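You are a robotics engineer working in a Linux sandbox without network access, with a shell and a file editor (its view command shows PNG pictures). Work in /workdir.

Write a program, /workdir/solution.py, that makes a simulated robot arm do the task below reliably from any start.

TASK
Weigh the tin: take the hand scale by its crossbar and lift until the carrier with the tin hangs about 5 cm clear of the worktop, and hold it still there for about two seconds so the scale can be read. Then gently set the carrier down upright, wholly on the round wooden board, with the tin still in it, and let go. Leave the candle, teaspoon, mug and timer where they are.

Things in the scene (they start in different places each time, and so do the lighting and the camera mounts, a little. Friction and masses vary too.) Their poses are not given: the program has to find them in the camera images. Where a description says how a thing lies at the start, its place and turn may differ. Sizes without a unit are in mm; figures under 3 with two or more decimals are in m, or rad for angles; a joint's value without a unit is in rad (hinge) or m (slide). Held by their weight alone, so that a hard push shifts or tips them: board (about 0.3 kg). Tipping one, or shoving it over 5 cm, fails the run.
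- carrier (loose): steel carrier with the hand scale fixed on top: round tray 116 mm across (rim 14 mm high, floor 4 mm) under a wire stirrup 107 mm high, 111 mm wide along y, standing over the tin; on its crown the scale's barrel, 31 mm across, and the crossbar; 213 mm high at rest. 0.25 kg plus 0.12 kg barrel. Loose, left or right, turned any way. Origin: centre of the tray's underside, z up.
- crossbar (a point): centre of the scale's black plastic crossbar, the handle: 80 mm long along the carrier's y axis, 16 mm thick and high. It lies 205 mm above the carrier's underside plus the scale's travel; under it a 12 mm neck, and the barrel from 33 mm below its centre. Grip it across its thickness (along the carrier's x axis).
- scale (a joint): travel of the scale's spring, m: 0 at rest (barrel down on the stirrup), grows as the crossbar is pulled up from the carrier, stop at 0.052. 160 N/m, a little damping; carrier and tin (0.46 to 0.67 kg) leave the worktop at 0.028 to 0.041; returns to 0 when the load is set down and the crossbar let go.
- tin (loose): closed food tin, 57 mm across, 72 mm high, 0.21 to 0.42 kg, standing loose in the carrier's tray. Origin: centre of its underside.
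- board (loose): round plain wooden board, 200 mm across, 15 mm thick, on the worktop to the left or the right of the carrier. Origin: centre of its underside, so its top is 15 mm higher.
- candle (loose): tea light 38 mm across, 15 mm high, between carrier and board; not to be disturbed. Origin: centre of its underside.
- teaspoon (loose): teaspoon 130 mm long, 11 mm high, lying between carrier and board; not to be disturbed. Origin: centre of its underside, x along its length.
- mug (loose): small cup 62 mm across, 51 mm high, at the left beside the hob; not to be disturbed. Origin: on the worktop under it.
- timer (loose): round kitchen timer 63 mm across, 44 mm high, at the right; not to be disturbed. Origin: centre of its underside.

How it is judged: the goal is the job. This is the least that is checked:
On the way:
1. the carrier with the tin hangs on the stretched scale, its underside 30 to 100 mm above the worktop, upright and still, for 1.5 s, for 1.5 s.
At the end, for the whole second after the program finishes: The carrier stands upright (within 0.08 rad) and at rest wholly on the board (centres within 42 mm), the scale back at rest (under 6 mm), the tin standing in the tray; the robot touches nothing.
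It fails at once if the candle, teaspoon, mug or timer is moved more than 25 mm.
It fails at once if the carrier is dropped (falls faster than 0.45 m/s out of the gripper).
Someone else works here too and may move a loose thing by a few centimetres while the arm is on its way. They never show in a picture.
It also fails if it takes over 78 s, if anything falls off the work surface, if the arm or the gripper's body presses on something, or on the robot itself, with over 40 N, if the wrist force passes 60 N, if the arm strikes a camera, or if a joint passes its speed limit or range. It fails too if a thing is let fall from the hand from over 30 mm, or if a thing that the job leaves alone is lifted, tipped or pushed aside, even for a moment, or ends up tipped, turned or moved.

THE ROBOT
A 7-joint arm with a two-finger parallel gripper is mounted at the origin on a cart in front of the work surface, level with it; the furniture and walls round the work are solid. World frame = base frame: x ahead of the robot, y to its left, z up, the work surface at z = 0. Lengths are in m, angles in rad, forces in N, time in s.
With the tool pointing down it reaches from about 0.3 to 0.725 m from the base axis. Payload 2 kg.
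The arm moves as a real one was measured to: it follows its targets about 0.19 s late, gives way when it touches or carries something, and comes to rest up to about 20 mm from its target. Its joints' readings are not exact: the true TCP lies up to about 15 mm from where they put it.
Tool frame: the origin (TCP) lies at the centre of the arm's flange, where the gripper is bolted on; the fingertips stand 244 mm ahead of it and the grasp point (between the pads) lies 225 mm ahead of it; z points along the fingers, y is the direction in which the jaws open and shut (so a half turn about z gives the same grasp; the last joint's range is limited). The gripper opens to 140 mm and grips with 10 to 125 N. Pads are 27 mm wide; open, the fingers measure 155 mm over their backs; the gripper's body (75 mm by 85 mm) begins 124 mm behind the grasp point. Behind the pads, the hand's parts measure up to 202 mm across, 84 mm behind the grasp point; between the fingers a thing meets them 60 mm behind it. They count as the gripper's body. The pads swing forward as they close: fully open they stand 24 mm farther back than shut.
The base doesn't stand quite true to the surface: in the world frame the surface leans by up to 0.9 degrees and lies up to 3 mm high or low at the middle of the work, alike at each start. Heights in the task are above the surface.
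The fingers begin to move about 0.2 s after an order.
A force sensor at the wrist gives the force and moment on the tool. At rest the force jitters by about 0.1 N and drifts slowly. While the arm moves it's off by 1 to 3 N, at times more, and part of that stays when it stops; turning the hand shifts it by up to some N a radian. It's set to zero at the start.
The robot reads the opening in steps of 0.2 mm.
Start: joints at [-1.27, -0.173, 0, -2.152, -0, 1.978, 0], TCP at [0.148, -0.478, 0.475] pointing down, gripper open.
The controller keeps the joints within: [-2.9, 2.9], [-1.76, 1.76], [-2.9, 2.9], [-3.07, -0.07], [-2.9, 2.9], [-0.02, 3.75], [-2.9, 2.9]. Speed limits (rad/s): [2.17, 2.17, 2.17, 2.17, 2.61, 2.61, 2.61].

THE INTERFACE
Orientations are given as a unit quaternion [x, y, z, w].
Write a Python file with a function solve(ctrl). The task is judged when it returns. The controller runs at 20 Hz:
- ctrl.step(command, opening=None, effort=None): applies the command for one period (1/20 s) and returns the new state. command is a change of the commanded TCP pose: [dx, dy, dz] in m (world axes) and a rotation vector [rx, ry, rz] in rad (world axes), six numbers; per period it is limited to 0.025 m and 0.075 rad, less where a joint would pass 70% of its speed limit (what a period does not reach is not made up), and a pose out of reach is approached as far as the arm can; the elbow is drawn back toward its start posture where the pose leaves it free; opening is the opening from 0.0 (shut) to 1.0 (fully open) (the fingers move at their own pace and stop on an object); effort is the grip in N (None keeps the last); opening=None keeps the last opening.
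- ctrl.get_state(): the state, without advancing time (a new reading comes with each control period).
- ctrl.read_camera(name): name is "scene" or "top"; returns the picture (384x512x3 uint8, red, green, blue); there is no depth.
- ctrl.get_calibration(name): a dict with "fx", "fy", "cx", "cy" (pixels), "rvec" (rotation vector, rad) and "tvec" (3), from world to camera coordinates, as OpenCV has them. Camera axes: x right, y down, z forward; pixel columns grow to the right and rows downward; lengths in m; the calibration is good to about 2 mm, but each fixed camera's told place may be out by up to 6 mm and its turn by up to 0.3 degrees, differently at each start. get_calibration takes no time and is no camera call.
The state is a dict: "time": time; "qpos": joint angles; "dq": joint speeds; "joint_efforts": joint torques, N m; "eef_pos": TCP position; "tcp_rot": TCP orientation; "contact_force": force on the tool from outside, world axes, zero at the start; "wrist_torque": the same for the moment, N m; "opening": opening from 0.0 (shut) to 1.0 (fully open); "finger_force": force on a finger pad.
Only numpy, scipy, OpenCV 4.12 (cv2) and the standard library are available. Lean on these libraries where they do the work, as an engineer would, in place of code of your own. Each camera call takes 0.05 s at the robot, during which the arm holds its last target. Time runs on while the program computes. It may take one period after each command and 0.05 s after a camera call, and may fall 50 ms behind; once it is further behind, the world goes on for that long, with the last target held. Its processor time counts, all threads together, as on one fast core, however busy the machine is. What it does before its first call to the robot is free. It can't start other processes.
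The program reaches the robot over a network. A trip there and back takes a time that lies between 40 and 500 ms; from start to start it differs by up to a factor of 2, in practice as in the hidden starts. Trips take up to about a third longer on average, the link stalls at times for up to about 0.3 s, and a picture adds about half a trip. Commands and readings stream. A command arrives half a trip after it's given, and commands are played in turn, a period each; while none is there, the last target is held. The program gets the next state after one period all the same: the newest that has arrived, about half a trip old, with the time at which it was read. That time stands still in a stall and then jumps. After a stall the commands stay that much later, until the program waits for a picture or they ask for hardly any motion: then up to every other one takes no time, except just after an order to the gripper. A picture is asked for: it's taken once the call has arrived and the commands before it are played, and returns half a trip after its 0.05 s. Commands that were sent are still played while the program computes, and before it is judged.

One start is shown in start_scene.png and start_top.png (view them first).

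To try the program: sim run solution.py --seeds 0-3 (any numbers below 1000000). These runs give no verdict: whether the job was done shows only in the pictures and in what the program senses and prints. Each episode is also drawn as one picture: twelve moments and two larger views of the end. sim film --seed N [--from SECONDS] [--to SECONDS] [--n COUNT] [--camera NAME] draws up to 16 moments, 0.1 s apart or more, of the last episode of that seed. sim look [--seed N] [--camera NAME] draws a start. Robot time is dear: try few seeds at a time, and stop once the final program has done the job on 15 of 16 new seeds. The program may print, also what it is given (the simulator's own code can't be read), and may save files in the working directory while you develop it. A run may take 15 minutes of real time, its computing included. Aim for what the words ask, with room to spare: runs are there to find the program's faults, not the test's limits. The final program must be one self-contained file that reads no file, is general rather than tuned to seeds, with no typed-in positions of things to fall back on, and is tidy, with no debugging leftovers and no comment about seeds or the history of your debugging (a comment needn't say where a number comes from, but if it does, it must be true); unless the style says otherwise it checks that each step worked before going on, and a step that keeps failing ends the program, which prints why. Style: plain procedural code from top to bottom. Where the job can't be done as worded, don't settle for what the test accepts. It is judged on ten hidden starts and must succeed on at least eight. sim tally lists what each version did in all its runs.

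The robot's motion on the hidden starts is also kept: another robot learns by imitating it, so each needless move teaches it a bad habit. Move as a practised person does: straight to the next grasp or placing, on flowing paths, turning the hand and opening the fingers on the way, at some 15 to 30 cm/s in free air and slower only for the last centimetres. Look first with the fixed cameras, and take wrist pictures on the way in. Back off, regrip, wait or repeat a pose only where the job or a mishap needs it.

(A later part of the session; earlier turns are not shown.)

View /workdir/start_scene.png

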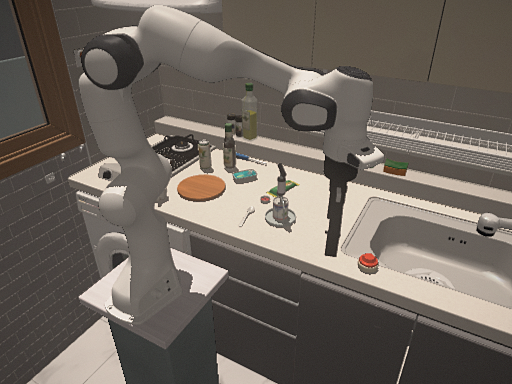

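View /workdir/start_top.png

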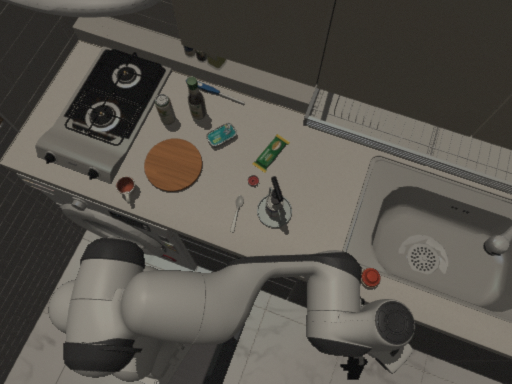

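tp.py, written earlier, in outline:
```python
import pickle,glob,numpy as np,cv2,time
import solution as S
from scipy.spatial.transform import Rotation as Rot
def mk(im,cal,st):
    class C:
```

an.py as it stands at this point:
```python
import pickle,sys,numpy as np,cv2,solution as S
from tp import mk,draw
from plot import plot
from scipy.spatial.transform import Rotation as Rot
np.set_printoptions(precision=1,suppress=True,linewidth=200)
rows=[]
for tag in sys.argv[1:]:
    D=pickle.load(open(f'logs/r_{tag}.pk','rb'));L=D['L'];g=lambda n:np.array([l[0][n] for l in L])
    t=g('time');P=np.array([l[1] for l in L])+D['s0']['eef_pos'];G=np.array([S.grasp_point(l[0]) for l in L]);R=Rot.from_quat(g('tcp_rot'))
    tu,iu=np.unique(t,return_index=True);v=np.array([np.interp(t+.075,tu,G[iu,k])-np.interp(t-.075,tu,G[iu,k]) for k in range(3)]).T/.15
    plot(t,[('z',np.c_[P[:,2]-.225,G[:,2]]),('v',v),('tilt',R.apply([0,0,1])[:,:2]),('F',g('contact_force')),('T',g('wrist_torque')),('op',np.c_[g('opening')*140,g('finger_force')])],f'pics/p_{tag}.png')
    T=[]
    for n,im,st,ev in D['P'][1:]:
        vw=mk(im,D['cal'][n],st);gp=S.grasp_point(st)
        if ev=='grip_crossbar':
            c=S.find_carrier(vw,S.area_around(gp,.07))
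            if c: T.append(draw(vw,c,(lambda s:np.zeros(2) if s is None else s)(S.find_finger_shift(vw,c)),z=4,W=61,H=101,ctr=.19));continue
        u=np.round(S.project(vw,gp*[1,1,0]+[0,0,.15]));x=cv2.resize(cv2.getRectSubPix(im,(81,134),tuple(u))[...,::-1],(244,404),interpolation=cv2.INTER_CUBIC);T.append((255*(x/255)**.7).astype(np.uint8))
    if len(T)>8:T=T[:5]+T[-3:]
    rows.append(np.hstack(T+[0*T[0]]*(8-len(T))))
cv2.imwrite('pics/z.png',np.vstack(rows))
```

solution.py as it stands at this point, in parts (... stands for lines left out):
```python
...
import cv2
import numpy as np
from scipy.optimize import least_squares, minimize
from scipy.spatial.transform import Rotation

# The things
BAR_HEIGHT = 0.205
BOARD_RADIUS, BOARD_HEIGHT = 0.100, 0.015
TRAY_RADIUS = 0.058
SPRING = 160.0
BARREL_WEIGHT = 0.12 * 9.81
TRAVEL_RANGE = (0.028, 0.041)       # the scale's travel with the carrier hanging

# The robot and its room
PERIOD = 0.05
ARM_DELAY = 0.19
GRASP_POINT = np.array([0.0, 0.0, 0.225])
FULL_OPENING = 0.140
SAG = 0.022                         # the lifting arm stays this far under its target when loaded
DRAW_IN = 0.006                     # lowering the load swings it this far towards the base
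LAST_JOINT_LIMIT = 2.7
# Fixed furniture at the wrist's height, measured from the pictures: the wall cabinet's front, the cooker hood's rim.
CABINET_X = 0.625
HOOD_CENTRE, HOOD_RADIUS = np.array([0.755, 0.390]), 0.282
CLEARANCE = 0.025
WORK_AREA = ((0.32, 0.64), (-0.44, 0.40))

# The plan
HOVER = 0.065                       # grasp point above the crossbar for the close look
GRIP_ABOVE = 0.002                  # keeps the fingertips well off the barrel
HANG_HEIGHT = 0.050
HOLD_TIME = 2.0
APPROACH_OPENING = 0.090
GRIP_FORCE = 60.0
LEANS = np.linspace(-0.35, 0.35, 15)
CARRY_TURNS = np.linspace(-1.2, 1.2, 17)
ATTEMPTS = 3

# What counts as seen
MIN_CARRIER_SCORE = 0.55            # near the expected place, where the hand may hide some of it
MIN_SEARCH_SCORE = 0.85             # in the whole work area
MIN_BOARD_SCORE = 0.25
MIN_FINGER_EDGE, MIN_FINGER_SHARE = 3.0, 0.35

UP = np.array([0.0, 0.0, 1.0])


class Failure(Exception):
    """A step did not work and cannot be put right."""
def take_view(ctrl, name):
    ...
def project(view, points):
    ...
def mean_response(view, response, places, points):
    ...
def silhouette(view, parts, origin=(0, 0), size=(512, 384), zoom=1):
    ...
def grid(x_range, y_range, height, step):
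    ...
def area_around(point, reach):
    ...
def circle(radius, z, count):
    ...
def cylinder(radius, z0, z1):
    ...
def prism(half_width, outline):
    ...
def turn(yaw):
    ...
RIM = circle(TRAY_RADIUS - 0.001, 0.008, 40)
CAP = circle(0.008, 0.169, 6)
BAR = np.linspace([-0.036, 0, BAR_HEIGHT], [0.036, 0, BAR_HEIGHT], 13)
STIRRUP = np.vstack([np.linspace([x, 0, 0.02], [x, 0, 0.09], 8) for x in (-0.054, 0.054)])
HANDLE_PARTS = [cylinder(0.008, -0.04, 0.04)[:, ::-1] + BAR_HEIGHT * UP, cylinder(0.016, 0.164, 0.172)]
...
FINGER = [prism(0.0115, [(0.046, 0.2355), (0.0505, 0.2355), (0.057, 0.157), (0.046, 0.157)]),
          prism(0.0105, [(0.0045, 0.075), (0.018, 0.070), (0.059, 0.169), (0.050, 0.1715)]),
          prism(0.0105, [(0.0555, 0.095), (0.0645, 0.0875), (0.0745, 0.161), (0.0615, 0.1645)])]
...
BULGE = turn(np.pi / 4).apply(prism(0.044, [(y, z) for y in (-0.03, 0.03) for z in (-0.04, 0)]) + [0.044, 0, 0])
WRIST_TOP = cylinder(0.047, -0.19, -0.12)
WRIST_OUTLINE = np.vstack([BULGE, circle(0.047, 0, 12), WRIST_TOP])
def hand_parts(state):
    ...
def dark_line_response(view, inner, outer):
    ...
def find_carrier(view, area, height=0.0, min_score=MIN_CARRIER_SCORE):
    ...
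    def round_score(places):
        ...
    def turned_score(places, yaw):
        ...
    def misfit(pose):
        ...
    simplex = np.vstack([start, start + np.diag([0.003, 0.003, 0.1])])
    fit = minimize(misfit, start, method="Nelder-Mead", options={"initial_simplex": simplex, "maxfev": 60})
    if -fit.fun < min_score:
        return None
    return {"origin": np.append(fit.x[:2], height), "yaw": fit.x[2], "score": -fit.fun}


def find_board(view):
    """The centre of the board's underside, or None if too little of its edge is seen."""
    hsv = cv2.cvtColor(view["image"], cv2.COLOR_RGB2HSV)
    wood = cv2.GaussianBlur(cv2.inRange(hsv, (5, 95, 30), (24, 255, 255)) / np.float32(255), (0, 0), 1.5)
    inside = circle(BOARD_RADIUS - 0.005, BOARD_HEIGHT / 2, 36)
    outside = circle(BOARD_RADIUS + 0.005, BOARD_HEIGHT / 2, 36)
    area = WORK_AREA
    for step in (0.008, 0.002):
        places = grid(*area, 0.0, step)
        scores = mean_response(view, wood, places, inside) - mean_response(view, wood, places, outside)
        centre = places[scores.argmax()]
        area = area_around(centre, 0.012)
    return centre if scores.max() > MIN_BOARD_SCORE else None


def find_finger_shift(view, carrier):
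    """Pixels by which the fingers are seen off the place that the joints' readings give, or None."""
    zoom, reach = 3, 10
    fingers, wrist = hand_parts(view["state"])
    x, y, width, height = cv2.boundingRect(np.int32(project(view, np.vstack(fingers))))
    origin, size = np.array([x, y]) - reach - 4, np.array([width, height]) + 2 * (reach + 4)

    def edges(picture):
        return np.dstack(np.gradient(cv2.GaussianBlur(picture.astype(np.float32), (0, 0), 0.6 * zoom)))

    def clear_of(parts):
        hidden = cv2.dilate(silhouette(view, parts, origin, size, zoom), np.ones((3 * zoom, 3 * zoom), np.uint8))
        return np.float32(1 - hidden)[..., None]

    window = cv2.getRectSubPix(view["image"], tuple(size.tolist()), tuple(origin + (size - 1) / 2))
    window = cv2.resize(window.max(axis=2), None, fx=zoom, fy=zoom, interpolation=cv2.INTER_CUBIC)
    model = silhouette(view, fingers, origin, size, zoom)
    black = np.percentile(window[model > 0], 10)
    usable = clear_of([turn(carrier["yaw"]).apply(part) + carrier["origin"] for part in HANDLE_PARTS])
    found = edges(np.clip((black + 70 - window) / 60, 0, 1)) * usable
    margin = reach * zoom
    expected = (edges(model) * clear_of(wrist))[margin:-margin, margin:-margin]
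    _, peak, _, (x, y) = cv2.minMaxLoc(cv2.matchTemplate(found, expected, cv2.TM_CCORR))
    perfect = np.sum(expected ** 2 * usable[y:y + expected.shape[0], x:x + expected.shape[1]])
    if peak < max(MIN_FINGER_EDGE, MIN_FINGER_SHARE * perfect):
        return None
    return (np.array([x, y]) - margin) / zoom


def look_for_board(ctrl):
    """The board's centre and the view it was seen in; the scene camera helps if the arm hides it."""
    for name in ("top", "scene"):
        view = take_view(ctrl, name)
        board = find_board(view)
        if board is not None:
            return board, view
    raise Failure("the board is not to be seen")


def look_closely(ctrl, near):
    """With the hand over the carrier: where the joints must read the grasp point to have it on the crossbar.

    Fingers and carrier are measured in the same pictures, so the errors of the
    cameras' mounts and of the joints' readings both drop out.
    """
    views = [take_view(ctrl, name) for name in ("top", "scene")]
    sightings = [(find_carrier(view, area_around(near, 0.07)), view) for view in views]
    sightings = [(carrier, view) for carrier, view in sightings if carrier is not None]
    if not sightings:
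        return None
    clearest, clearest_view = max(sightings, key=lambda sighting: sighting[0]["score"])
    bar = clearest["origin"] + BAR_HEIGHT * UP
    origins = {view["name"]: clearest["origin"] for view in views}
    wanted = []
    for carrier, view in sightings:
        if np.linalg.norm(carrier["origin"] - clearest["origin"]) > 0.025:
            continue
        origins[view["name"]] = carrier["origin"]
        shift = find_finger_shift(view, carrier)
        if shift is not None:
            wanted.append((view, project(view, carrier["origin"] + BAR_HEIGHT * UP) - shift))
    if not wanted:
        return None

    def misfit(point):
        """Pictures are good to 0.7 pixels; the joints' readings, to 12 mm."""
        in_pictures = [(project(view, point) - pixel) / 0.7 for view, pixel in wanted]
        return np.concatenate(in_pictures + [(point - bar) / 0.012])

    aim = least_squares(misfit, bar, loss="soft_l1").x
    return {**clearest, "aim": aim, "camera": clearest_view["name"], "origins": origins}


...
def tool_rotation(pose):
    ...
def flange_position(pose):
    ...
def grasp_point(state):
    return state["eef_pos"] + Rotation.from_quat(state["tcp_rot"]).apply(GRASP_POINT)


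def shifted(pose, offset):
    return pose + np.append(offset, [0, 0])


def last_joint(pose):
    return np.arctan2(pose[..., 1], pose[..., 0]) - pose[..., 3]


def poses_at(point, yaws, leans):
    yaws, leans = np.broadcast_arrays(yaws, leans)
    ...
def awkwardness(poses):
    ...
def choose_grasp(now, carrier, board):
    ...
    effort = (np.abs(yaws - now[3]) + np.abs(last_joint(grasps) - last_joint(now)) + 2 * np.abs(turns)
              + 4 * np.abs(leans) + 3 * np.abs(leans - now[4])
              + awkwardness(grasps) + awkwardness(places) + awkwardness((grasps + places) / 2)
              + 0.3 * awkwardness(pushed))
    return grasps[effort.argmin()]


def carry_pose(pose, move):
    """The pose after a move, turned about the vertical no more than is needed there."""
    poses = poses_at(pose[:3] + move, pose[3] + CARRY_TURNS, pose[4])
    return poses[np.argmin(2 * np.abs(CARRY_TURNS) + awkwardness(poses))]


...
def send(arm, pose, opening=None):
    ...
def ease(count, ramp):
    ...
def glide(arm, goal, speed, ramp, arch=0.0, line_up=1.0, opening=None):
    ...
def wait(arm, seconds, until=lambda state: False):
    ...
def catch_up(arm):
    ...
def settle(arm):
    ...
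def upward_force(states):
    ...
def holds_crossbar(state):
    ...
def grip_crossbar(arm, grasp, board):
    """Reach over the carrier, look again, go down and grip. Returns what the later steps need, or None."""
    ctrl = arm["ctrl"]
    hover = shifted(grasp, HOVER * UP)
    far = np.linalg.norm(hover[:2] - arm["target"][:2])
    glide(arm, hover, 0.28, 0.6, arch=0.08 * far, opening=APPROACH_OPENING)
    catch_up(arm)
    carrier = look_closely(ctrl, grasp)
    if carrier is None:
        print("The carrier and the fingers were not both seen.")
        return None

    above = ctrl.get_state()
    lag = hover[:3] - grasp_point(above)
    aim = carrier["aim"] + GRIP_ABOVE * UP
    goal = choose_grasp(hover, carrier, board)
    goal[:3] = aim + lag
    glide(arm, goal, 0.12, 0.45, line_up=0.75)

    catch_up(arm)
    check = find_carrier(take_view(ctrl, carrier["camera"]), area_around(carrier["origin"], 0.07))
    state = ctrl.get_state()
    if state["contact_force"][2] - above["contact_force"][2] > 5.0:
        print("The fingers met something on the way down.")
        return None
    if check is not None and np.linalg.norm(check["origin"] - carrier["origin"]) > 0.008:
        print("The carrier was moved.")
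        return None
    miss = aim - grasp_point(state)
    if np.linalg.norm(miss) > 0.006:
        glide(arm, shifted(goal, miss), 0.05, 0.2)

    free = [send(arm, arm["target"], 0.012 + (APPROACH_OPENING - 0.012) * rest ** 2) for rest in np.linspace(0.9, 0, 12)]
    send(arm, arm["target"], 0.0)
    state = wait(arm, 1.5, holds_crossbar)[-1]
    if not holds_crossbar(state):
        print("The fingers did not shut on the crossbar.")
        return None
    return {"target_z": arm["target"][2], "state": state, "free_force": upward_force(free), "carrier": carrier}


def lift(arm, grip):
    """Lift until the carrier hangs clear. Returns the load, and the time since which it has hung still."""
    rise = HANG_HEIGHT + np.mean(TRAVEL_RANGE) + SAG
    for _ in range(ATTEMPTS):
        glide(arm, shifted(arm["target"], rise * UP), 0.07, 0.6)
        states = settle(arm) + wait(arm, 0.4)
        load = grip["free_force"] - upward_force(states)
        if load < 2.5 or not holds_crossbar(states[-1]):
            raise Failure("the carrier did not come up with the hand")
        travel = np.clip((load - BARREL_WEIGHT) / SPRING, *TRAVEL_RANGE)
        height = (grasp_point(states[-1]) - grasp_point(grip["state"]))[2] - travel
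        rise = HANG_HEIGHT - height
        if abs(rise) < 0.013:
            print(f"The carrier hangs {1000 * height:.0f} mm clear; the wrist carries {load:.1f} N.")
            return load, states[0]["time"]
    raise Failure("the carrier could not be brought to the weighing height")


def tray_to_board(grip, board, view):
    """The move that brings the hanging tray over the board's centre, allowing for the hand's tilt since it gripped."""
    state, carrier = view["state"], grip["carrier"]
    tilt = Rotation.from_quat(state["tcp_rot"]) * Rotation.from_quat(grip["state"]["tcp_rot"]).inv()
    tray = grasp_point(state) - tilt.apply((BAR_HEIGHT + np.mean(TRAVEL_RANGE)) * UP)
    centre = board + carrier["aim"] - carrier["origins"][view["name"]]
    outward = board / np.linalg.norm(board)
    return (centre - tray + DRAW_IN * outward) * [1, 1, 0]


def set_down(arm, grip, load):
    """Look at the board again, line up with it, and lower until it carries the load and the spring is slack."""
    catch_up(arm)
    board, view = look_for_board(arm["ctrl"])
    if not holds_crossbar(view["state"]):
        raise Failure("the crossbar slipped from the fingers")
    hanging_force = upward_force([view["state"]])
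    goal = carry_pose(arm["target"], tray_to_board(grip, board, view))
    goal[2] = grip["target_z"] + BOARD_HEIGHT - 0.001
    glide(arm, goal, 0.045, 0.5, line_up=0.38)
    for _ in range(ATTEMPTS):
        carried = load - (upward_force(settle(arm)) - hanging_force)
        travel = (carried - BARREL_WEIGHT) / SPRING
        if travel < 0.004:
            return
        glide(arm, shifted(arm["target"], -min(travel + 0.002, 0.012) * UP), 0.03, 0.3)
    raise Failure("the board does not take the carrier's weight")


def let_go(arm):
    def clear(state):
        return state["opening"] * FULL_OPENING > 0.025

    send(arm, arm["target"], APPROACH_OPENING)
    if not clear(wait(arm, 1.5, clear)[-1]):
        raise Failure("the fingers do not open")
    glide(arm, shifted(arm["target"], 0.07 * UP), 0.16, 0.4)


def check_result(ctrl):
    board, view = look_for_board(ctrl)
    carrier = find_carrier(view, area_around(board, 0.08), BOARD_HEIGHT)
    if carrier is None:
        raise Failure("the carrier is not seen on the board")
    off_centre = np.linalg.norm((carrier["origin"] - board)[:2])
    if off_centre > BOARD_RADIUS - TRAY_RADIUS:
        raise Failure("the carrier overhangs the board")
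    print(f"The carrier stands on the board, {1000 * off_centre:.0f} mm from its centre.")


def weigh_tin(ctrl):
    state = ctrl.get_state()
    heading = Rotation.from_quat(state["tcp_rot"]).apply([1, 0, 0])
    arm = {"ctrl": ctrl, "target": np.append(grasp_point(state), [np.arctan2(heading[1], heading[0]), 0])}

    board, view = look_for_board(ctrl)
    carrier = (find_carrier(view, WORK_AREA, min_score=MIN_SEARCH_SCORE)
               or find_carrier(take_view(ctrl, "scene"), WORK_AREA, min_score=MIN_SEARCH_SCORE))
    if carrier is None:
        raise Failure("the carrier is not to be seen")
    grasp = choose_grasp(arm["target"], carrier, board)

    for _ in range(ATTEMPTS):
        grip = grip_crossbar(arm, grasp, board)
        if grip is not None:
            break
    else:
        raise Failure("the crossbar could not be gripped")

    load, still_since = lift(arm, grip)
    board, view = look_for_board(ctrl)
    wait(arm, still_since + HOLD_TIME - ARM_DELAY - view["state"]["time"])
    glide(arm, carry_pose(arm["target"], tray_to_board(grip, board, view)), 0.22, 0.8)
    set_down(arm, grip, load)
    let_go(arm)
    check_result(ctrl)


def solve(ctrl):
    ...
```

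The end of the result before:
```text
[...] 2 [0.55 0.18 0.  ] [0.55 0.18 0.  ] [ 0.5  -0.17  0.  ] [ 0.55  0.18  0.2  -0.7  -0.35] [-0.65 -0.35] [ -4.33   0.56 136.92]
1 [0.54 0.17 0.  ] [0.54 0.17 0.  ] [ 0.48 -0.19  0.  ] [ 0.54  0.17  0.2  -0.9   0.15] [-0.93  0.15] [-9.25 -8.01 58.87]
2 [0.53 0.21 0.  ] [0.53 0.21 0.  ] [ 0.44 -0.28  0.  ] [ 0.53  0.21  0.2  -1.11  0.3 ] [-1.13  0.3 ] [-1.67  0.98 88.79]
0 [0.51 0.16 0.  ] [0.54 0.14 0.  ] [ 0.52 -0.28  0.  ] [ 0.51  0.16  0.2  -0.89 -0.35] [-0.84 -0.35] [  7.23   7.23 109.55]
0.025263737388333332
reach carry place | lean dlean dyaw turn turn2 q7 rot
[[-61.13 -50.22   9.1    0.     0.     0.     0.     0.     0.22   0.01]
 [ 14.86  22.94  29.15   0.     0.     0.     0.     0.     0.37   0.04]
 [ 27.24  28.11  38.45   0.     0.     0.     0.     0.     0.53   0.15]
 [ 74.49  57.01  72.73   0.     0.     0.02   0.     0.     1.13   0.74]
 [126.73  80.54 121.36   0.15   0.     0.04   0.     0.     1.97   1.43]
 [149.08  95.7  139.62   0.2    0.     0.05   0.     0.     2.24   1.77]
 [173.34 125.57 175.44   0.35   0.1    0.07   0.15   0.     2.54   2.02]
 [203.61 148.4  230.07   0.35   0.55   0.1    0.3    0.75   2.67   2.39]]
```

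```bash
cd /workdir; python - <<'E'
s=open('solution.py').read()
def rep(a,b):
    global s
    assert s.count(a)==1,a
    s=s.replace(a,b)
rep("DRAW_IN = 0.006                     # lowering the load swings it this far towards the base","DRAW_IN = 0.005                     # going down, the hand ends up this far towards the base")
rep("    lag = hover[:3] - grasp_point(above)\n","")
rep("goal[:3] = aim + lag","goal[:3] = aim + DRAW_IN * outward(aim)")
rep("    outward = board / np.linalg.norm(board)\n","")
rep("DRAW_IN * outward) *","DRAW_IN * outward(board)) *")
rep("def last_joint(",'''def outward(point):
    return np.append(point[:2] / np.linalg.norm(point[:2]), 0)


def last_joint(''')
rep("BOARD_HEIGHT - 0.001","BOARD_HEIGHT")
open('solution.py','w').write(s)
E
cat solution.py wrap.txt > dev.py; sim run dev.py --seeds 8-9 | grep -v -e drawn -e look_closely;sim run dev.py --seeds 11-16 | grep -v -e drawn -e look_closely; python ev.py 8
```

```text
seed 8: ran (20.57 s, 0.15 s of it while the program computed)
  peaks (forces smoothed over 0.04 s; joint_speed as a share of its limit): {'wrist_N': 7.06, 'joint_speed': 0.33}
  printed:
      0.33 choose_grasp [ 0.5209 -0.2236  0.205  -1.9433  0.3   ]
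      3.60 find_finger_shift [-2.3333  0.3333]
      3.60 find_finger_shift [-1.3333 -0.6667]
      3.60 choose_grasp [ 0.529  -0.2224  0.205  -1.96    0.3   ]
    The carrier hangs 52 mm clear; the wrist carries 6.9 N.
      10.29 tray_to_board [-0.0291  0.4665  0.    ]
      13.91 tray_to_board [ 0.0185 -0.001   0.    ]
    The carrier stands on the board, 2 mm from its centre.
    [('grip_crossbar', 0.33), ('lift', 6.0), ('set_down', 13.24), ('let_go', 16.81), ('check_result', 18.16)]
    log 247777
seed 9: ran (27.73 s, 0.21 s of it while the program computed)
  peaks (forces smoothed over 0.04 s; joint_speed as a share of its limit): {'wrist_N': 12.82, 'joint_speed': 0.28}
  printed:
      0.35 choose_grasp [ 0.5235  0.1505  0.205  -0.5591 -0.2   ]
      4.48 find_finger_shift [ -8.3333 -10.    ]
      4.48 find_finger_shift [-3.      0.3333]
      4.48 choose_grasp [ 0.5181  0.1565  0.205  -0.6198 -0.25  ]
    The fingers did not shut on the crossbar.
      10.65 find_finger_shift [-6.3333 -6.6667]
      10.65 find_finger_shift [-3.      0.6667]
      10.65 choose_grasp [ 0.5147  0.1419  0.205  -0.5617 -0.1   ]
    The carrier hangs 55 mm clear; the wrist carries 6.2 N.
      17.41 tray_to_board [-0.096  -0.4408  0.    ]
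      20.79 tray_to_board [ 0.0194 -0.0152  0.    ]
    The carrier stands on the board, 27 mm from its centre.
    [('grip_crossbar', 0.35), ('grip_crossbar', 8.56), ('lift', 13.13), ('set_down', 20.3), ('let_go', 23.76), ('check_result', 25.2)]
    log 271560
2 run
seed 11: ran (20.07 s, 0.14 s of it while the program computed)
  peaks (forces smoothed over 0.04 s; joint_speed as a share of its limit): {'wrist_N': 6.31, 'joint_speed': 0.2}
  printed:
      0.37 choose_grasp [ 0.4061 -0.132   0.205  -0.5107  0.    ]
      3.58 find_finger_shift [-3.  3.]
      3.58 find_finger_shift [-2.6667  2.6667]
      3.58 choose_grasp [ 0.4017 -0.1342  0.205  -0.5184  0.    ]
    The carrier hangs 56 mm clear; the wrist carries 6.0 N.
      10.64 tray_to_board [0.0256 0.1852 0.    ]
      12.87 tray_to_board [0.0105 0.0132 0.    ]
    The carrier stands on the board, 9 mm from its centre.
    [('grip_crossbar', 0.37), ('lift', 6.33), ('set_down', 12.28), ('let_go', 15.93), ('check_result', 17.38)]
    log 269814
seed 12: ran (21.02 s, 0.16 s of it while the program computed)
  peaks (forces smoothed over 0.04 s; joint_speed as a share of its limit): {'wrist_N': 6.53, 'joint_speed': 0.22}
  printed:
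      0.37 choose_grasp [0.4952 0.0234 0.205  0.6084 0.    ]
      4.37 find_finger_shift [-4.      0.6667]
      4.42 find_finger_shift [-1.3333  1.6667]
      4.42 choose_grasp [0.4928 0.0167 0.205  0.6321 0.    ]
    The carrier hangs 56 mm clear; the wrist carries 6.1 N.
      11.24 tray_to_board [-0.0031 -0.316   0.    ]
      14.10 tray_to_board [0.0059 0.0101 0.    ]
    The carrier stands on the board, 8 mm from its centre.
    [('grip_crossbar', 0.37), ('lift', 6.96), ('set_down', 13.49), ('let_go', 16.96), ('check_result', 18.34)]
    log 283228
seed 13: ran (21.26 s, 0.17 s of it while the program computed)
  peaks (forces smoothed over 0.04 s; joint_speed as a share of its limit): {'wrist_N': 6.31, 'joint_speed': 0.33}; upsets: ['board was moved 32 mm at 15.3 s']
  printed:
      0.36 choose_grasp [ 0.5493  0.0865  0.205  -1.6896  0.    ]
      4.46 find_finger_shift [-3.      0.3333]
      4.46 find_finger_shift [-2.  1.]
      4.46 choose_grasp [ 0.5439  0.0838  0.205  -1.6806  0.    ]
    The carrier hangs 58 mm clear; the wrist carries 6.1 N.
      11.37 tray_to_board [-0.0755 -0.3117  0.    ]
      14.39 tray_to_board [ 0.0097 -0.0112  0.    ]
    The carrier stands on the board, 33 mm from its centre.
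    [('grip_crossbar', 0.36), ('lift', 6.95), ('set_down', 13.51), ('let_go', 17.3), ('check_result', 18.65)]
    log 275526
seed 14: ran (22.25 s, 0.17 s of it while the program computed)
  peaks (forces smoothed over 0.04 s; joint_speed as a share of its limit): {'wrist_N': 6.11, 'joint_speed': 0.28}
  printed:
      0.42 choose_grasp [ 0.4436  0.1563  0.205  -0.1952  0.    ]
      4.62 find_finger_shift [-4.6667  2.3333]
      4.62 find_finger_shift [-3.6667  0.    ]
      4.62 choose_grasp [ 0.4476  0.1581  0.205  -0.203   0.    ]
    The carrier hangs 55 mm clear; the wrist carries 6.1 N.
      11.63 tray_to_board [-0.0211 -0.4303  0.    ]
      15.06 tray_to_board [0.0078 0.0046 0.    ]
    The carrier stands on the board, 16 mm from its centre.
    [('grip_crossbar', 0.42), ('lift', 7.28), ('set_down', 14.43), ('let_go', 17.91), ('check_result', 19.29)]
    log 256746
seed 15: ran (19.87 s, 0.15 s of it while the program computed)
  peaks (forces smoothed over 0.04 s; joint_speed as a share of its limit): {'wrist_N': 7.77, 'joint_speed': 0.48}
  printed:
      0.37 choose_grasp [ 0.4215 -0.3086  0.205  -2.2789  0.    ]
      3.20 find_finger_shift [-4.3333  0.    ]
      3.20 find_finger_shift [-0.6667  2.    ]
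      3.20 choose_grasp [ 0.4216 -0.3171  0.205  -2.3107  0.    ]
    The carrier hangs 48 mm clear; the wrist carries 7.2 N.
      10.22 tray_to_board [0.0135 0.3274 0.    ]
      13.17 tray_to_board [0.0035 0.0049 0.    ]
    The carrier stands on the board, 20 mm from its centre.
    [('grip_crossbar', 0.37), ('lift', 5.62), ('set_down', 12.52), ('let_go', 16.02), ('check_result', 17.36)]
    log 269685
seed 16: ran (22.33 s, 0.15 s of it while the program computed)
  peaks (forces smoothed over 0.04 s; joint_speed as a share of its limit): {'wrist_N': 7.26, 'joint_speed': 0.33}; upsets: ['board was moved 20 mm at 16.1 s']
  printed:
      0.42 choose_grasp [ 0.5666  0.1173  0.205  -1.994   0.15  ]
      4.79 find_finger_shift [-2.3333  3.3333]
      4.79 find_finger_shift [-1.3333  1.    ]
      4.79 choose_grasp [ 0.5698  0.1225  0.205  -2.0249  0.2   ]
    The carrier hangs 49 mm clear; the wrist carries 7.1 N.
      11.93 tray_to_board [-0.1516 -0.3224  0.    ]
      15.07 tray_to_board [-0.0026 -0.0039  0.    ]
    The carrier stands on the board, 24 mm from its centre.
    [('grip_crossbar', 0.42), ('lift', 7.41), ('set_down', 14.38), ('let_go', 18.07), ('check_result', 19.52)]
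    log 270167
6 run
247777 miss [ 0. -4. -1.] Fclose 3.5 hang 54 drift [ 7. -3.] still 2.6 arrive err [ -3.  -2. -15.] Frelease -0.1 final [ 0. -2.] None board y 0.24 q7max 2.1
271560 miss [ 6. -0.  3.] Fclose 3.7 hang 30 drift [ -5. -20.] still 2.5 arrive err [ -4.   4. -16.] Frelease 3.2 final [ -0. -27.] [  2. -28.] board y -0.35 q7max 1.0
256746 miss [1. 3. 3.] Fclose 2.9 hang 56 drift [5. 6.] still 2.6 arrive err [ -3.   3. -16.] Frelease 3.1 final [11.  9.] [11.  5.] board y -0.28 q7max 0.5
269814 miss [3. 2. 3.] Fclose 2.7 hang 56 drift [7. 1.] still 2.6 arrive err [ -3.  -1. -16.] Frelease 0.8 final [-5.  8.] [-9.  4.] board y 0.06 q7max 0.6
283228 miss [2. 4. 1.] Fclose 2.2 hang 56 drift [2. 4.] still 2.4 arrive err [ -2.   3. -18.] Frelease 3.5 final [1. 7.] [1. 6.] board y -0.30 q7max 1.2
275526 miss [1. 2. 0.] Fclose 5.9 hang 60 drift [ 4. -6.] still 2.5 arrive err [ -1.   2. -15.] Frelease 0.3 final [23. 23.] [26. 21.] board y -0.25 q7max 1.8
269685 miss [3. 1. 0.] Fclose 4.0 hang 50 drift [-2. -3.] still 2.6 arrive err [  7.  -1. -17.] Frelease -0.6 final [-20.  -1.] [-18.  -0.] board y 0.01 q7max 2.3
270167 miss [ 1. -3. -1.] Fclose 4.8 hang 52 drift [2. 0.] still 2.6 arrive err [  6.  -1. -19.] Frelease -0.5 final [-23.   9.] [-23.   8.] board y -0.21 q7max 2.1
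```

```bash
cd /workdir; python an.py 271560 247777 275526 270167; python - <<'E'
import pickle,glob,os,numpy as np,solution as S,cv2
from tp import mk
np.set_printoptions(precision=3,suppress=True,linewidth=200)
for tag,T in(('275526',15.3),('270167',16.1)):
    D=pickle.load(open(f'logs/r_{tag}.pk','rb'))
    print([ (round(l[0]['time'],2),S.grasp_point(l[0])[2].round(4)) for l in D['L'] if abs(l[0]['time']-T)<.11])
src=open('solution.py').read().replace("    if peak < max(MIN_FINGER_EDGE","    return np.array([(x-margin)/zoom,(y-margin)/zoom,peak,perfect,peak/perfect])\n    if peak < max(MIN_FINGER_EDGE")
g={};exec(src,g)
np.set_printoptions(precision=2)
for f in sorted(glob.glob('logs/r_*'),key=os.path.getmtime):
    D=pickle.load(open(f,'rb'));out=[]
    for n,im,st,ev in D['P'][1:3]:
        v=mk(im,D['cal'][n],st);c=S.find_carrier(v,S.area_around(S.grasp_point(st),.07));out+=[g['find_finger_shift'](v,c),round(c['score'],2)]
    print(f,*out)
E
```

View /workdir/pics/z.png

```text
[(15.2, np.float64(0.2961)), (15.24, np.float64(0.2947)), (15.3, np.float64(0.2923)), (15.33, np.float64(0.2908)), (15.39, np.float64(0.2881))]
[(16.02, np.float64(0.2925)), (16.07, np.float64(0.2905)), (16.12, np.float64(0.2886)), (16.18, np.float64(0.2865))]
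logs/r_257684.pk [-4.    4.   24.76 32.38  0.76] 1.37 [-2.    1.33 53.38 77.96  0.68] 2.04
logs/r_260544.pk [-3.33  4.   22.87 32.28  0.71] 1.52 [ -3.33   1.    83.83 104.07   0.81] 1.84
logs/r_274379.pk [ 0.33  3.33 11.55 19.54  0.59] 0.81 [-2.67  1.67 55.39 68.29  0.81] 1.77
logs/r_258410.pk [-2.   -0.33  6.53 11.24  0.58] 1.0 [-4.    1.   34.8  48.8   0.71] 2.17
logs/r_257627.pk [-1.33  2.33 24.88 34.71  0.72] 1.24 [-2.33  1.67 67.55 92.05  0.73] 1.72
logs/r_294039.pk [-3.   -0.67 16.82 21.96  0.77] 1.02 [ -3.33   0.    98.08 120.56   0.81] 1.88
logs/r_257784.pk [-2.33  2.33 11.17 17.9   0.62] 1.05 [-1.67  2.   30.73 42.83  0.72] 1.83
logs/r_256035.pk [-3.67  1.    8.86 14.74  0.6 ] 0.88 [-2.33 -0.33 62.64 83.38  0.75] 1.65
logs/r_247777.pk [-2.33  0.33  8.99 12.04  0.75] 0.65 [-1.33 -0.67 52.9  69.16  0.76] 1.67
logs/r_271560.pk [ -8.33 -10.    10.46  25.75   0.41] 1.2 [-3.    0.33 45.12 51.44  0.88] 2.09
logs/r_256746.pk [-4.67  2.33 14.88 24.02  0.62] 1.06 [-3.67  0.   58.32 79.28  0.74] 1.47
logs/r_269814.pk [-3.    3.   12.85 17.74  0.72] 0.93 [-2.67  2.67 58.79 78.54  0.75] 1.95
logs/r_283228.pk [-4.    0.67 36.37 50.95  0.71] 1.6 [ -1.33   1.67  74.56 112.33   0.66] 1.7
logs/r_275526.pk [-3.    0.33 32.75 43.05  0.76] 1.06 [-2.    1.   54.43 76.97  0.71] 1.94
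logs/r_269685.pk [-4.33  0.    6.5   9.5   0.68] 0.85 [ -0.67   2.    80.14 107.18   0.75] 2.14
logs/r_270167.pk [-2.33  3.33 23.87 30.77  0.78] 1.47 [-1.33  1.   57.07 78.16  0.73] 2.01
```

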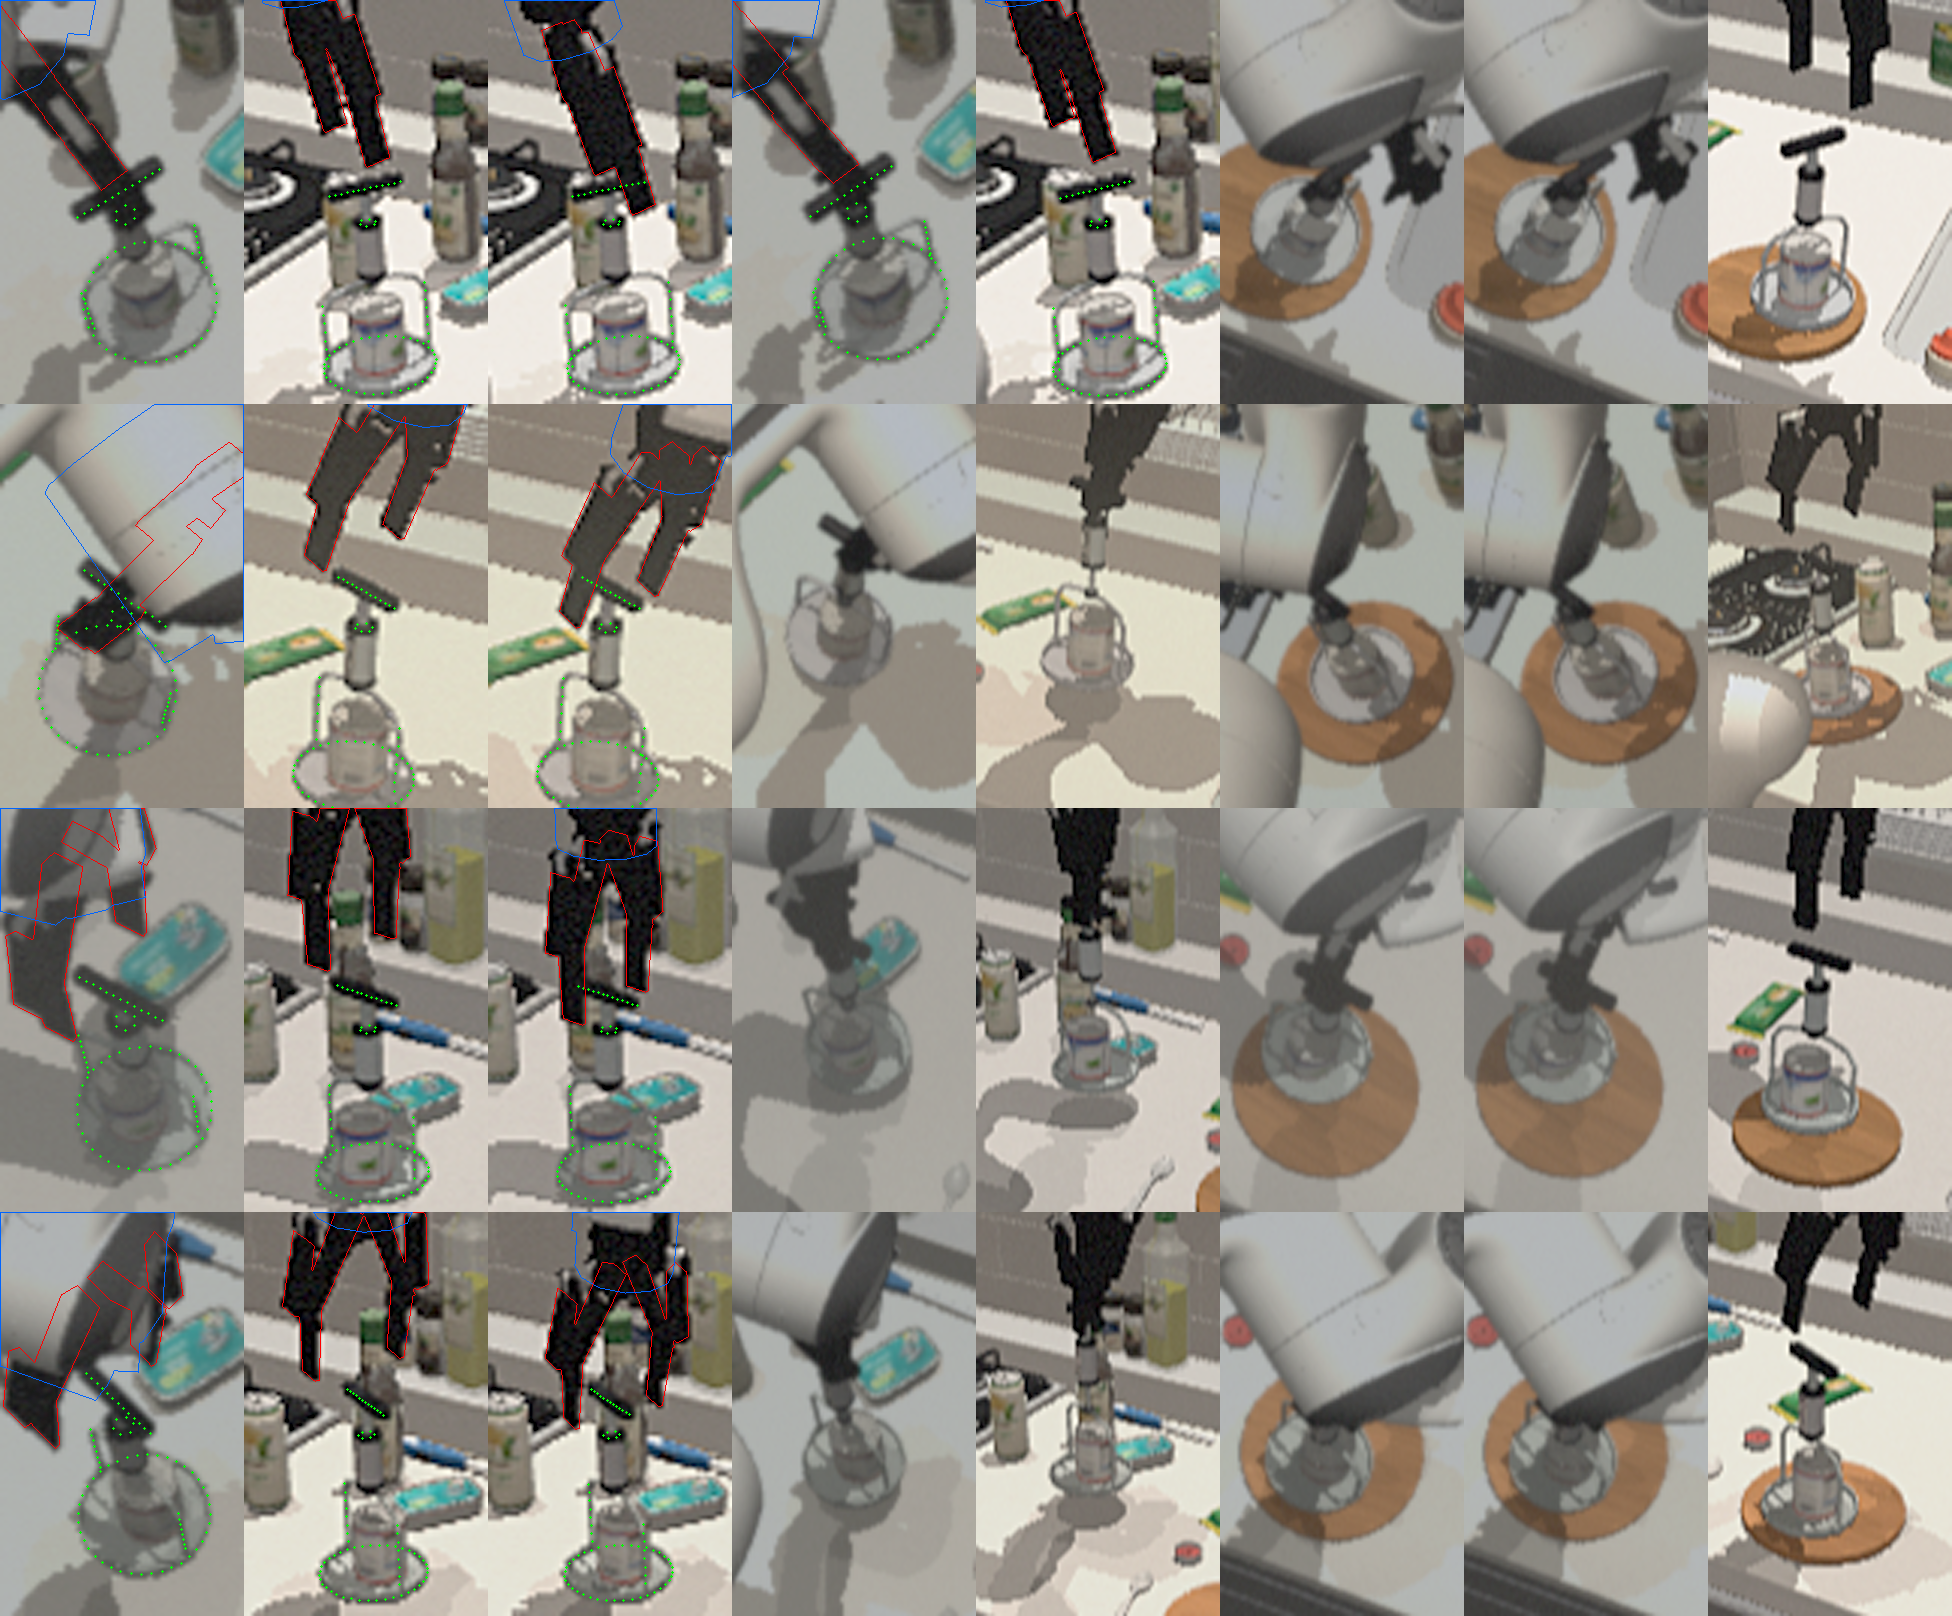

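```bash
cd /workdir; python - <<'E'
s=open('solution.py').read()
def rep(a,b):
    global s
    assert s.count(a)==1,a
    s=s.replace(a,b)
def between(a,b,new):
    global s
    i=s.index(a);j=s.index(b,i);s=s[:i]+new+s[j:]
rep("MIN_BOARD_SCORE = 0.25\nMIN_FINGER_EDGE, MIN_FINGER_SHARE = 3.0, 0.35","MIN_DISC_SCORE = 0.22\nMIN_FINGER_SHARE = 0.45")
rep("HOLD_TIME =","LOW_HOVER = 0.016                   # tray above the board for the last look\nMAX_OFF_CENTRE = 0.027              # the tray is wholly on the board up to 0.042\nHOLD_TIME =")
rep("SAG = 0.022                         # the lifting arm stays this far under its target when loaded",
    "SAG_RISING, SAG_SINKING = 0.021, 0.013      # the loaded arm ends up this far under its target")
between("def find_board(","def find_finger_shift",'''def find_disc(view, sign, radius, height, area):
    """Centre of a level disc that is wood (sign 1) or lies over wood (sign -1), or None if too little edge is seen."""
    hsv = cv2.cvtColor(view["image"], cv2.COLOR_RGB2HSV)
    wood = cv2.GaussianBlur(cv2.inRange(hsv, (5, 95, 30), (24, 255, 255)) / np.float32(255), (0, 0), 1.5)
    inside, outside = circle(radius - 0.005, height, 36), circle(radius + 0.005, height, 36)
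    for step in (0.006, 0.001):
        places = grid(*area, 0.0, step)
        scores = sign * (mean_response(view, wood, places, inside) - mean_response(view, wood, places, outside))
        centre = places[scores.argmax()]
        area = area_around(centre, 0.008)
    return centre if scores.max() > MIN_DISC_SCORE else None


''')
rep("board = find_board(view)","board = find_disc(view, 1, BOARD_RADIUS, BOARD_HEIGHT / 2, WORK_AREA)")
between('    """Pixels by which','    zoom, reach','''    """Pixels by which the fingers are seen off the place that the joints' readings give, or None.

    A weight matrix comes with it: a finger whose tip is hidden fixes the shift only across itself.
    """
''')
rep("zoom, reach = 3, 10","zoom, reach = 3, 9")
between("    perfect = np.sum","def look_for_board",'''    matched = np.s_[y:y + expected.shape[0], x:x + expected.shape[1]]
    if peak <= MIN_FINGER_SHARE * np.sum(expected ** 2 * usable[matched]):
        return None
    agreement = found[matched].reshape(-1, 2).T @ expected.reshape(-1, 2)
    strengths, directions = np.linalg.eigh((agreement + agreement.T) / 2)
    weights = np.sqrt(np.clip(strengths - 1, 0, 10) / 5)
    return (np.array([x, y]) - margin) / zoom, weights[:, None] * directions.T


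''')
between("        shift = find_finger_shift","    return {**clearest",'''        match = find_finger_shift(view, carrier)
        if match is not None:
            shift, weight = match
            wanted.append((view, project(view, carrier["origin"] + BAR_HEIGHT * UP) - shift, weight))
    if not wanted:
        return None

    def misfit(point):
        """What the pictures leave open is taken from the joints' readings, good to about 10 mm."""
        in_pictures = [weight @ (project(view, point) - pixel) for view, pixel, weight in wanted]
        return np.concatenate(in_pictures + [(point - bar) / 0.010])

    aim = least_squares(misfit, bar).x
    if np.linalg.norm(aim - bar) > 0.030:
        return None
''')
between("def ease(","def wait(",'''def ease(cruise, ramp):
    """Progress from 0 to 1, period by period, of a move that takes `cruise` s at full speed and `ramp` s to reach it."""
    peak_time = max(min(ramp, np.sqrt(cruise * ramp)), PERIOD)
    time = np.arange(PERIOD / 2, max(cruise, peak_time) + peak_time, PERIOD)
    pace = np.sin(np.pi / 2 * np.minimum(np.minimum(time, time[::-1]) / peak_time, 1)) ** 2
    return np.cumsum(pace) / pace.sum()


def glide(arm, goal, speed, z_speed, ramp, overlap=60.0, arch=0.0, opening=None):
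    """Move smoothly to a pose, on a path arched upward by `arch`.

    The change of height begins with the level part of the move, or `overlap` s before that ends if this is later.
    """
    start = arm["target"]
    change = goal - start
    level = ease(max(np.linalg.norm(change[:2]) / speed, abs(change[3]) / 1.2, abs(change[4]) / 0.4,
                     abs(last_joint(goal) - last_joint(start)) / 1.3), ramp)
    height = ease(abs(change[2]) / z_speed, ramp)
    height = np.pad(height, (max(0, len(level) - int(overlap / PERIOD)), 0))
    count = max(len(level), len(height))
    level, height = (np.pad(progress, (0, count - len(progress)), "edge") for progress in (level, height))
    path = start + np.outer(level, change)
    path[:, 2] = start[2] + height * change[2] + arch * np.sin(np.pi * np.arange(1, count + 1) / count) ** 2
    for pose in path:
        send(arm, pose, opening)


''')
rep("glide(arm, hover, 0.28, 0.6, arch","glide(arm, hover, 0.28, 0.12, 0.6, arch")
rep("glide(arm, goal, 0.12, 0.45, line_up=0.75)","glide(arm, goal, 0.12, 0.12, 0.45, overlap=0.7)")
rep("shifted(goal, miss), 0.05, 0.2)","shifted(goal, miss), 0.05, 0.05, 0.3)")
rep("0.07 * UP), 0.16, 0.4)","0.07 * UP), 0.16, 0.16, 0.4)")
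between("def lift(","def let_go",'''def lift(arm, grip):
    """Lift until the carrier hangs clear. Returns the load, the scale's travel and the time since which it hangs still."""
    rise = HANG_HEIGHT + np.mean(TRAVEL_RANGE) + SAG_RISING
    for _ in range(ATTEMPTS):
        glide(arm, shifted(arm["target"], rise * UP), 0.07, 0.07, 0.6)
        states = settle(arm) + wait(arm, 0.4)
        load = grip["free_force"] - upward_force(states)
        if load < 2.5 or not holds_crossbar(states[-1]):
            raise Failure("the carrier did not come up with the hand")
        travel = np.clip((load - BARREL_WEIGHT) / SPRING, *TRAVEL_RANGE)
        height = grasp_point(states[-1])[2] - grip["z"] - travel
        rise = HANG_HEIGHT - height
        if abs(rise) < 0.013:
            print(f"The carrier hangs {1000 * height:.0f} mm clear; the wrist carries {load:.1f} N.")
            return load, travel, states[0]["time"]
    raise Failure("the carrier could not be brought to the weighing height")


def tray_to_board(arm, grip, height):
    """The level move from the held tray, which is at about this height, to the board's centre."""
    board, view = look_for_board(arm["ctrl"])
    if not holds_crossbar(view["state"]):
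        raise Failure("the crossbar slipped from the fingers")
    carrier = grip["carrier"]
    under_hand = grasp_point(view["state"]) - carrier["aim"] + carrier["origins"][view["name"]]
    tray = find_disc(view, -1, TRAY_RADIUS, height + 0.007, area_around(under_hand, 0.03))
    return (board - (under_hand if tray is None else tray)) * [1, 1, 0]


def lower(arm, goal, load):
    """Lower until the board carries the load and the spring is slack."""
    hanging_force = upward_force([arm["ctrl"].get_state()])
    glide(arm, goal, 0.08, 0.04, 0.4, overlap=0.45)
    for _ in range(ATTEMPTS):
        carried = load - (upward_force(settle(arm)) - hanging_force)
        travel = (carried - BARREL_WEIGHT) / SPRING
        if travel < 0.004:
            return
        glide(arm, shifted(arm["target"], -min(travel + 0.002, 0.012) * UP), 0.03, 0.03, 0.3)
    raise Failure("the board does not take the carrier's weight")


def set_on_board(arm, grip, move, load, travel):
    """Carry to just above the board, line up with it afresh and set down; again if the board was moved meanwhile."""
    rest_z = grip["target_z"] + BOARD_HEIGHT
    sag = SAG_SINKING
    for _ in range(ATTEMPTS):
        glide(arm, carry_pose(arm["target"], move, rest_z + travel + LOW_HOVER + sag), 0.22, 0.05, 0.8, overlap=1.3)
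        catch_up(arm)
        lower(arm, carry_pose(arm["target"], tray_to_board(arm, grip, BOARD_HEIGHT + LOW_HOVER), rest_z), load)
        off_centre = np.linalg.norm(tray_to_board(arm, grip, BOARD_HEIGHT))
        if off_centre < MAX_OFF_CENTRE:
            print(f"The carrier stands on the board, {1000 * off_centre:.0f} mm from its centre.")
            return
        print("The carrier stands too near the board's edge.")
        move, sag = np.zeros(3), SAG_RISING
    raise Failure("the carrier could not be set in the middle of the board")


''')
rep('"state": state, "free_force"','"z": grasp_point(state)[2], "free_force"')
between("def check_result","def weigh_tin","")
between("    load, still_since","def solve",'''    load, travel, still_since = lift(arm, grip)
    board, view = look_for_board(ctrl)
    wait(arm, still_since + HOLD_TIME - ARM_DELAY - view["state"]["time"])

    move = board - grip["carrier"]["origins"][view["name"]] + 2 * DRAW_IN * outward(board)
    set_on_board(arm, grip, move, load, travel)
    let_go(arm)


''')
between("def carry_pose","    return poses[np.argmin(2",'''def carry_pose(pose, move, z):
    """The pose after a level move, at a new height, turned about the vertical no more than is needed there."""
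    poses = poses_at(np.append(pose[:2] + move[:2], z), pose[3] + CARRY_TURNS, pose[4])
''')
open('solution.py','w').write(s)
w=open('wrap.txt').read().replace("'set_down','let_go','check_result'","'set_on_board','let_go'").replace("'find_finger_shift','look_closely','choose_grasp','tray_to_board'","'look_closely','choose_grasp','tray_to_board'").replace("    for n in('top','scene'):p.read_camera(n)","    for _ in range(4):ctrl.step(np.zeros(6))\n    for n in('top','scene'):p.read_camera(n)")
w=w.replace("s.ev[-1][0]=='lift' and SNAP and not any(x[0]=='scene' and x[3]=='lift' for x in s.P) and s.P[-1][3]=='lift':s.read_camera('scene')","s.ev[-1][0]=='lift' and SNAP and not any(x[0]=='scene' and x[3]=='lift' for x in s.P) and s.P[-1][3]=='lift':s.read_camera('scene')")
open('wrap.txt','w').write(w)
E
cat > t5.py <<'E'
import pickle,glob,os,numpy as np,solution as S
from tp import mk
np.set_printoptions(precision=1,suppress=True,linewidth=200)
for f in sorted(glob.glob('logs/r_*'),key=os.path.getmtime):
    D=pickle.load(open(f,'rb'));P={p[0]:p for p in D['P'][1:3]}
    class C:
        def read_camera(s,n):s.n=n;return P[n][1]
        def get_calibration(s,n):return D['cal'][n]
        def get_state(s):return P[s.n][2]
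    c=S.look_closely(C(),S.grasp_point(P['top'][2]));v=mk(P['top'][1],D['cal']['top'],P['top'][2]);m=S.find_finger_shift(v,S.find_carrier(v,S.area_around(c['origin'],.07)))
    old=dict(D['res'])['look_closely']['aim'] if 'res' in D else c['aim']
    out=[]
    for n,im,st,e in D['P'][-2:]:
        v=mk(im,D['cal'][n],st);g=S.grasp_point(st);k=S.find_carrier(v,S.area_around(g,.05),.015);t=S.find_disc(v,-1,S.TRAY_RADIUS,.022,S.area_around(g,.04))
        out.append(None if t is None or k is None else 1e3*(t-k['origin'])[:2])
    print(f,1e3*(c['aim']-c['origins']['top']-[0,0,.205]),'vs old',1e3*(c['aim']-old),m and np.linalg.norm(m[1],axis=1),'tray',*out)
E
python t5.py
```

```text
logs/r_257684.pk [15.  -7.8  1.4] vs old [0. 0. 0.] [1.1 1.4] tray [ 3.5 -1. ] [ 1.7 -0.3]
logs/r_260544.pk [13.5 -5.3 -0.1] vs old [0. 0. 0.] [0.9 1.4] tray [0.7 0.9] [1.3 1.2]
logs/r_274379.pk [8.4 2.1 1.5] vs old [0. 0. 0.] [0.6 1.3] tray [ 0.8 -2. ] [4.7 1.8]
logs/r_258410.pk [-1.2 -4.8  2.7] vs old [0. 0. 0.] [0.6 0.8] tray [1.9 3.1] [2.9 4. ]
logs/r_257627.pk [ 6.8 -1.7  2.6] vs old [-0.5 -0.2  0.5] [1.  1.4] tray [2.9 0.3] [2.2 0.1]
logs/r_294039.pk [-0.6 -7.3  6.3] vs old [ 0.2  0.4 -0.2] [0.9 1.4] tray [0.1 0.2] [-0.1 -1. ]
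logs/r_257784.pk [ 7.  -4.6  1.2] vs old [-0.7 -1.   0.6] [0.4 1.3] tray [1.  0.5] [-1.2  0.1]
logs/r_256035.pk [ 5.5 -7.7  1.4] vs old [ 0.6  1.2 -1.1] [0.5 1.1] tray [-0.4  0.4] [1.1 1.1]
logs/r_247777.pk [ 4.1 -5.4  0.4] vs old [ 1.6  0.6 -0.9] [0.6 1. ] tray [3.  2.8] None
logs/r_271560.pk [ 0.9 -1.6  0.6] vs old [ 23.4  41.7 -14. ] None tray [2.8 0.5] [1.  0.7]
logs/r_256746.pk [11.4 -8.9 -0.8] vs old [-0.   0.6 -0.1] [0.9 1.3] tray [ 2.3 -1.2] [-0.2 -0.5]
logs/r_269814.pk [ 8.4 -4.7  4.7] vs old [-0.6  0.2 -0. ] [0.7 1.3] tray [1.9 2.7] [5.7 4.3]
logs/r_283228.pk [ 4.  -9.9  4.4] vs old [ 0.6  0.8 -0.7] [1.1 1.4] tray [2.9 0.1] [ 0.6 -0.2]
logs/r_275526.pk [ 3.  -7.3  1.8] vs old [-0.   0.3 -0.2] [1.1 1.4] tray [ 1.4 -1.3] [-2.7 -2.6]
logs/r_269685.pk [  2.5 -10.6   5.8] vs old [ 0.1  0.2 -0.2] [0.5 0.8] tray [1.3 1.7] [1.1 1.1]
logs/r_270167.pk [10.5  0.1  2.4] vs old [-0.3  1.  -0.2] [1.  1.4] tray [ 2.4 -0.5] [2.8 0.4]
```

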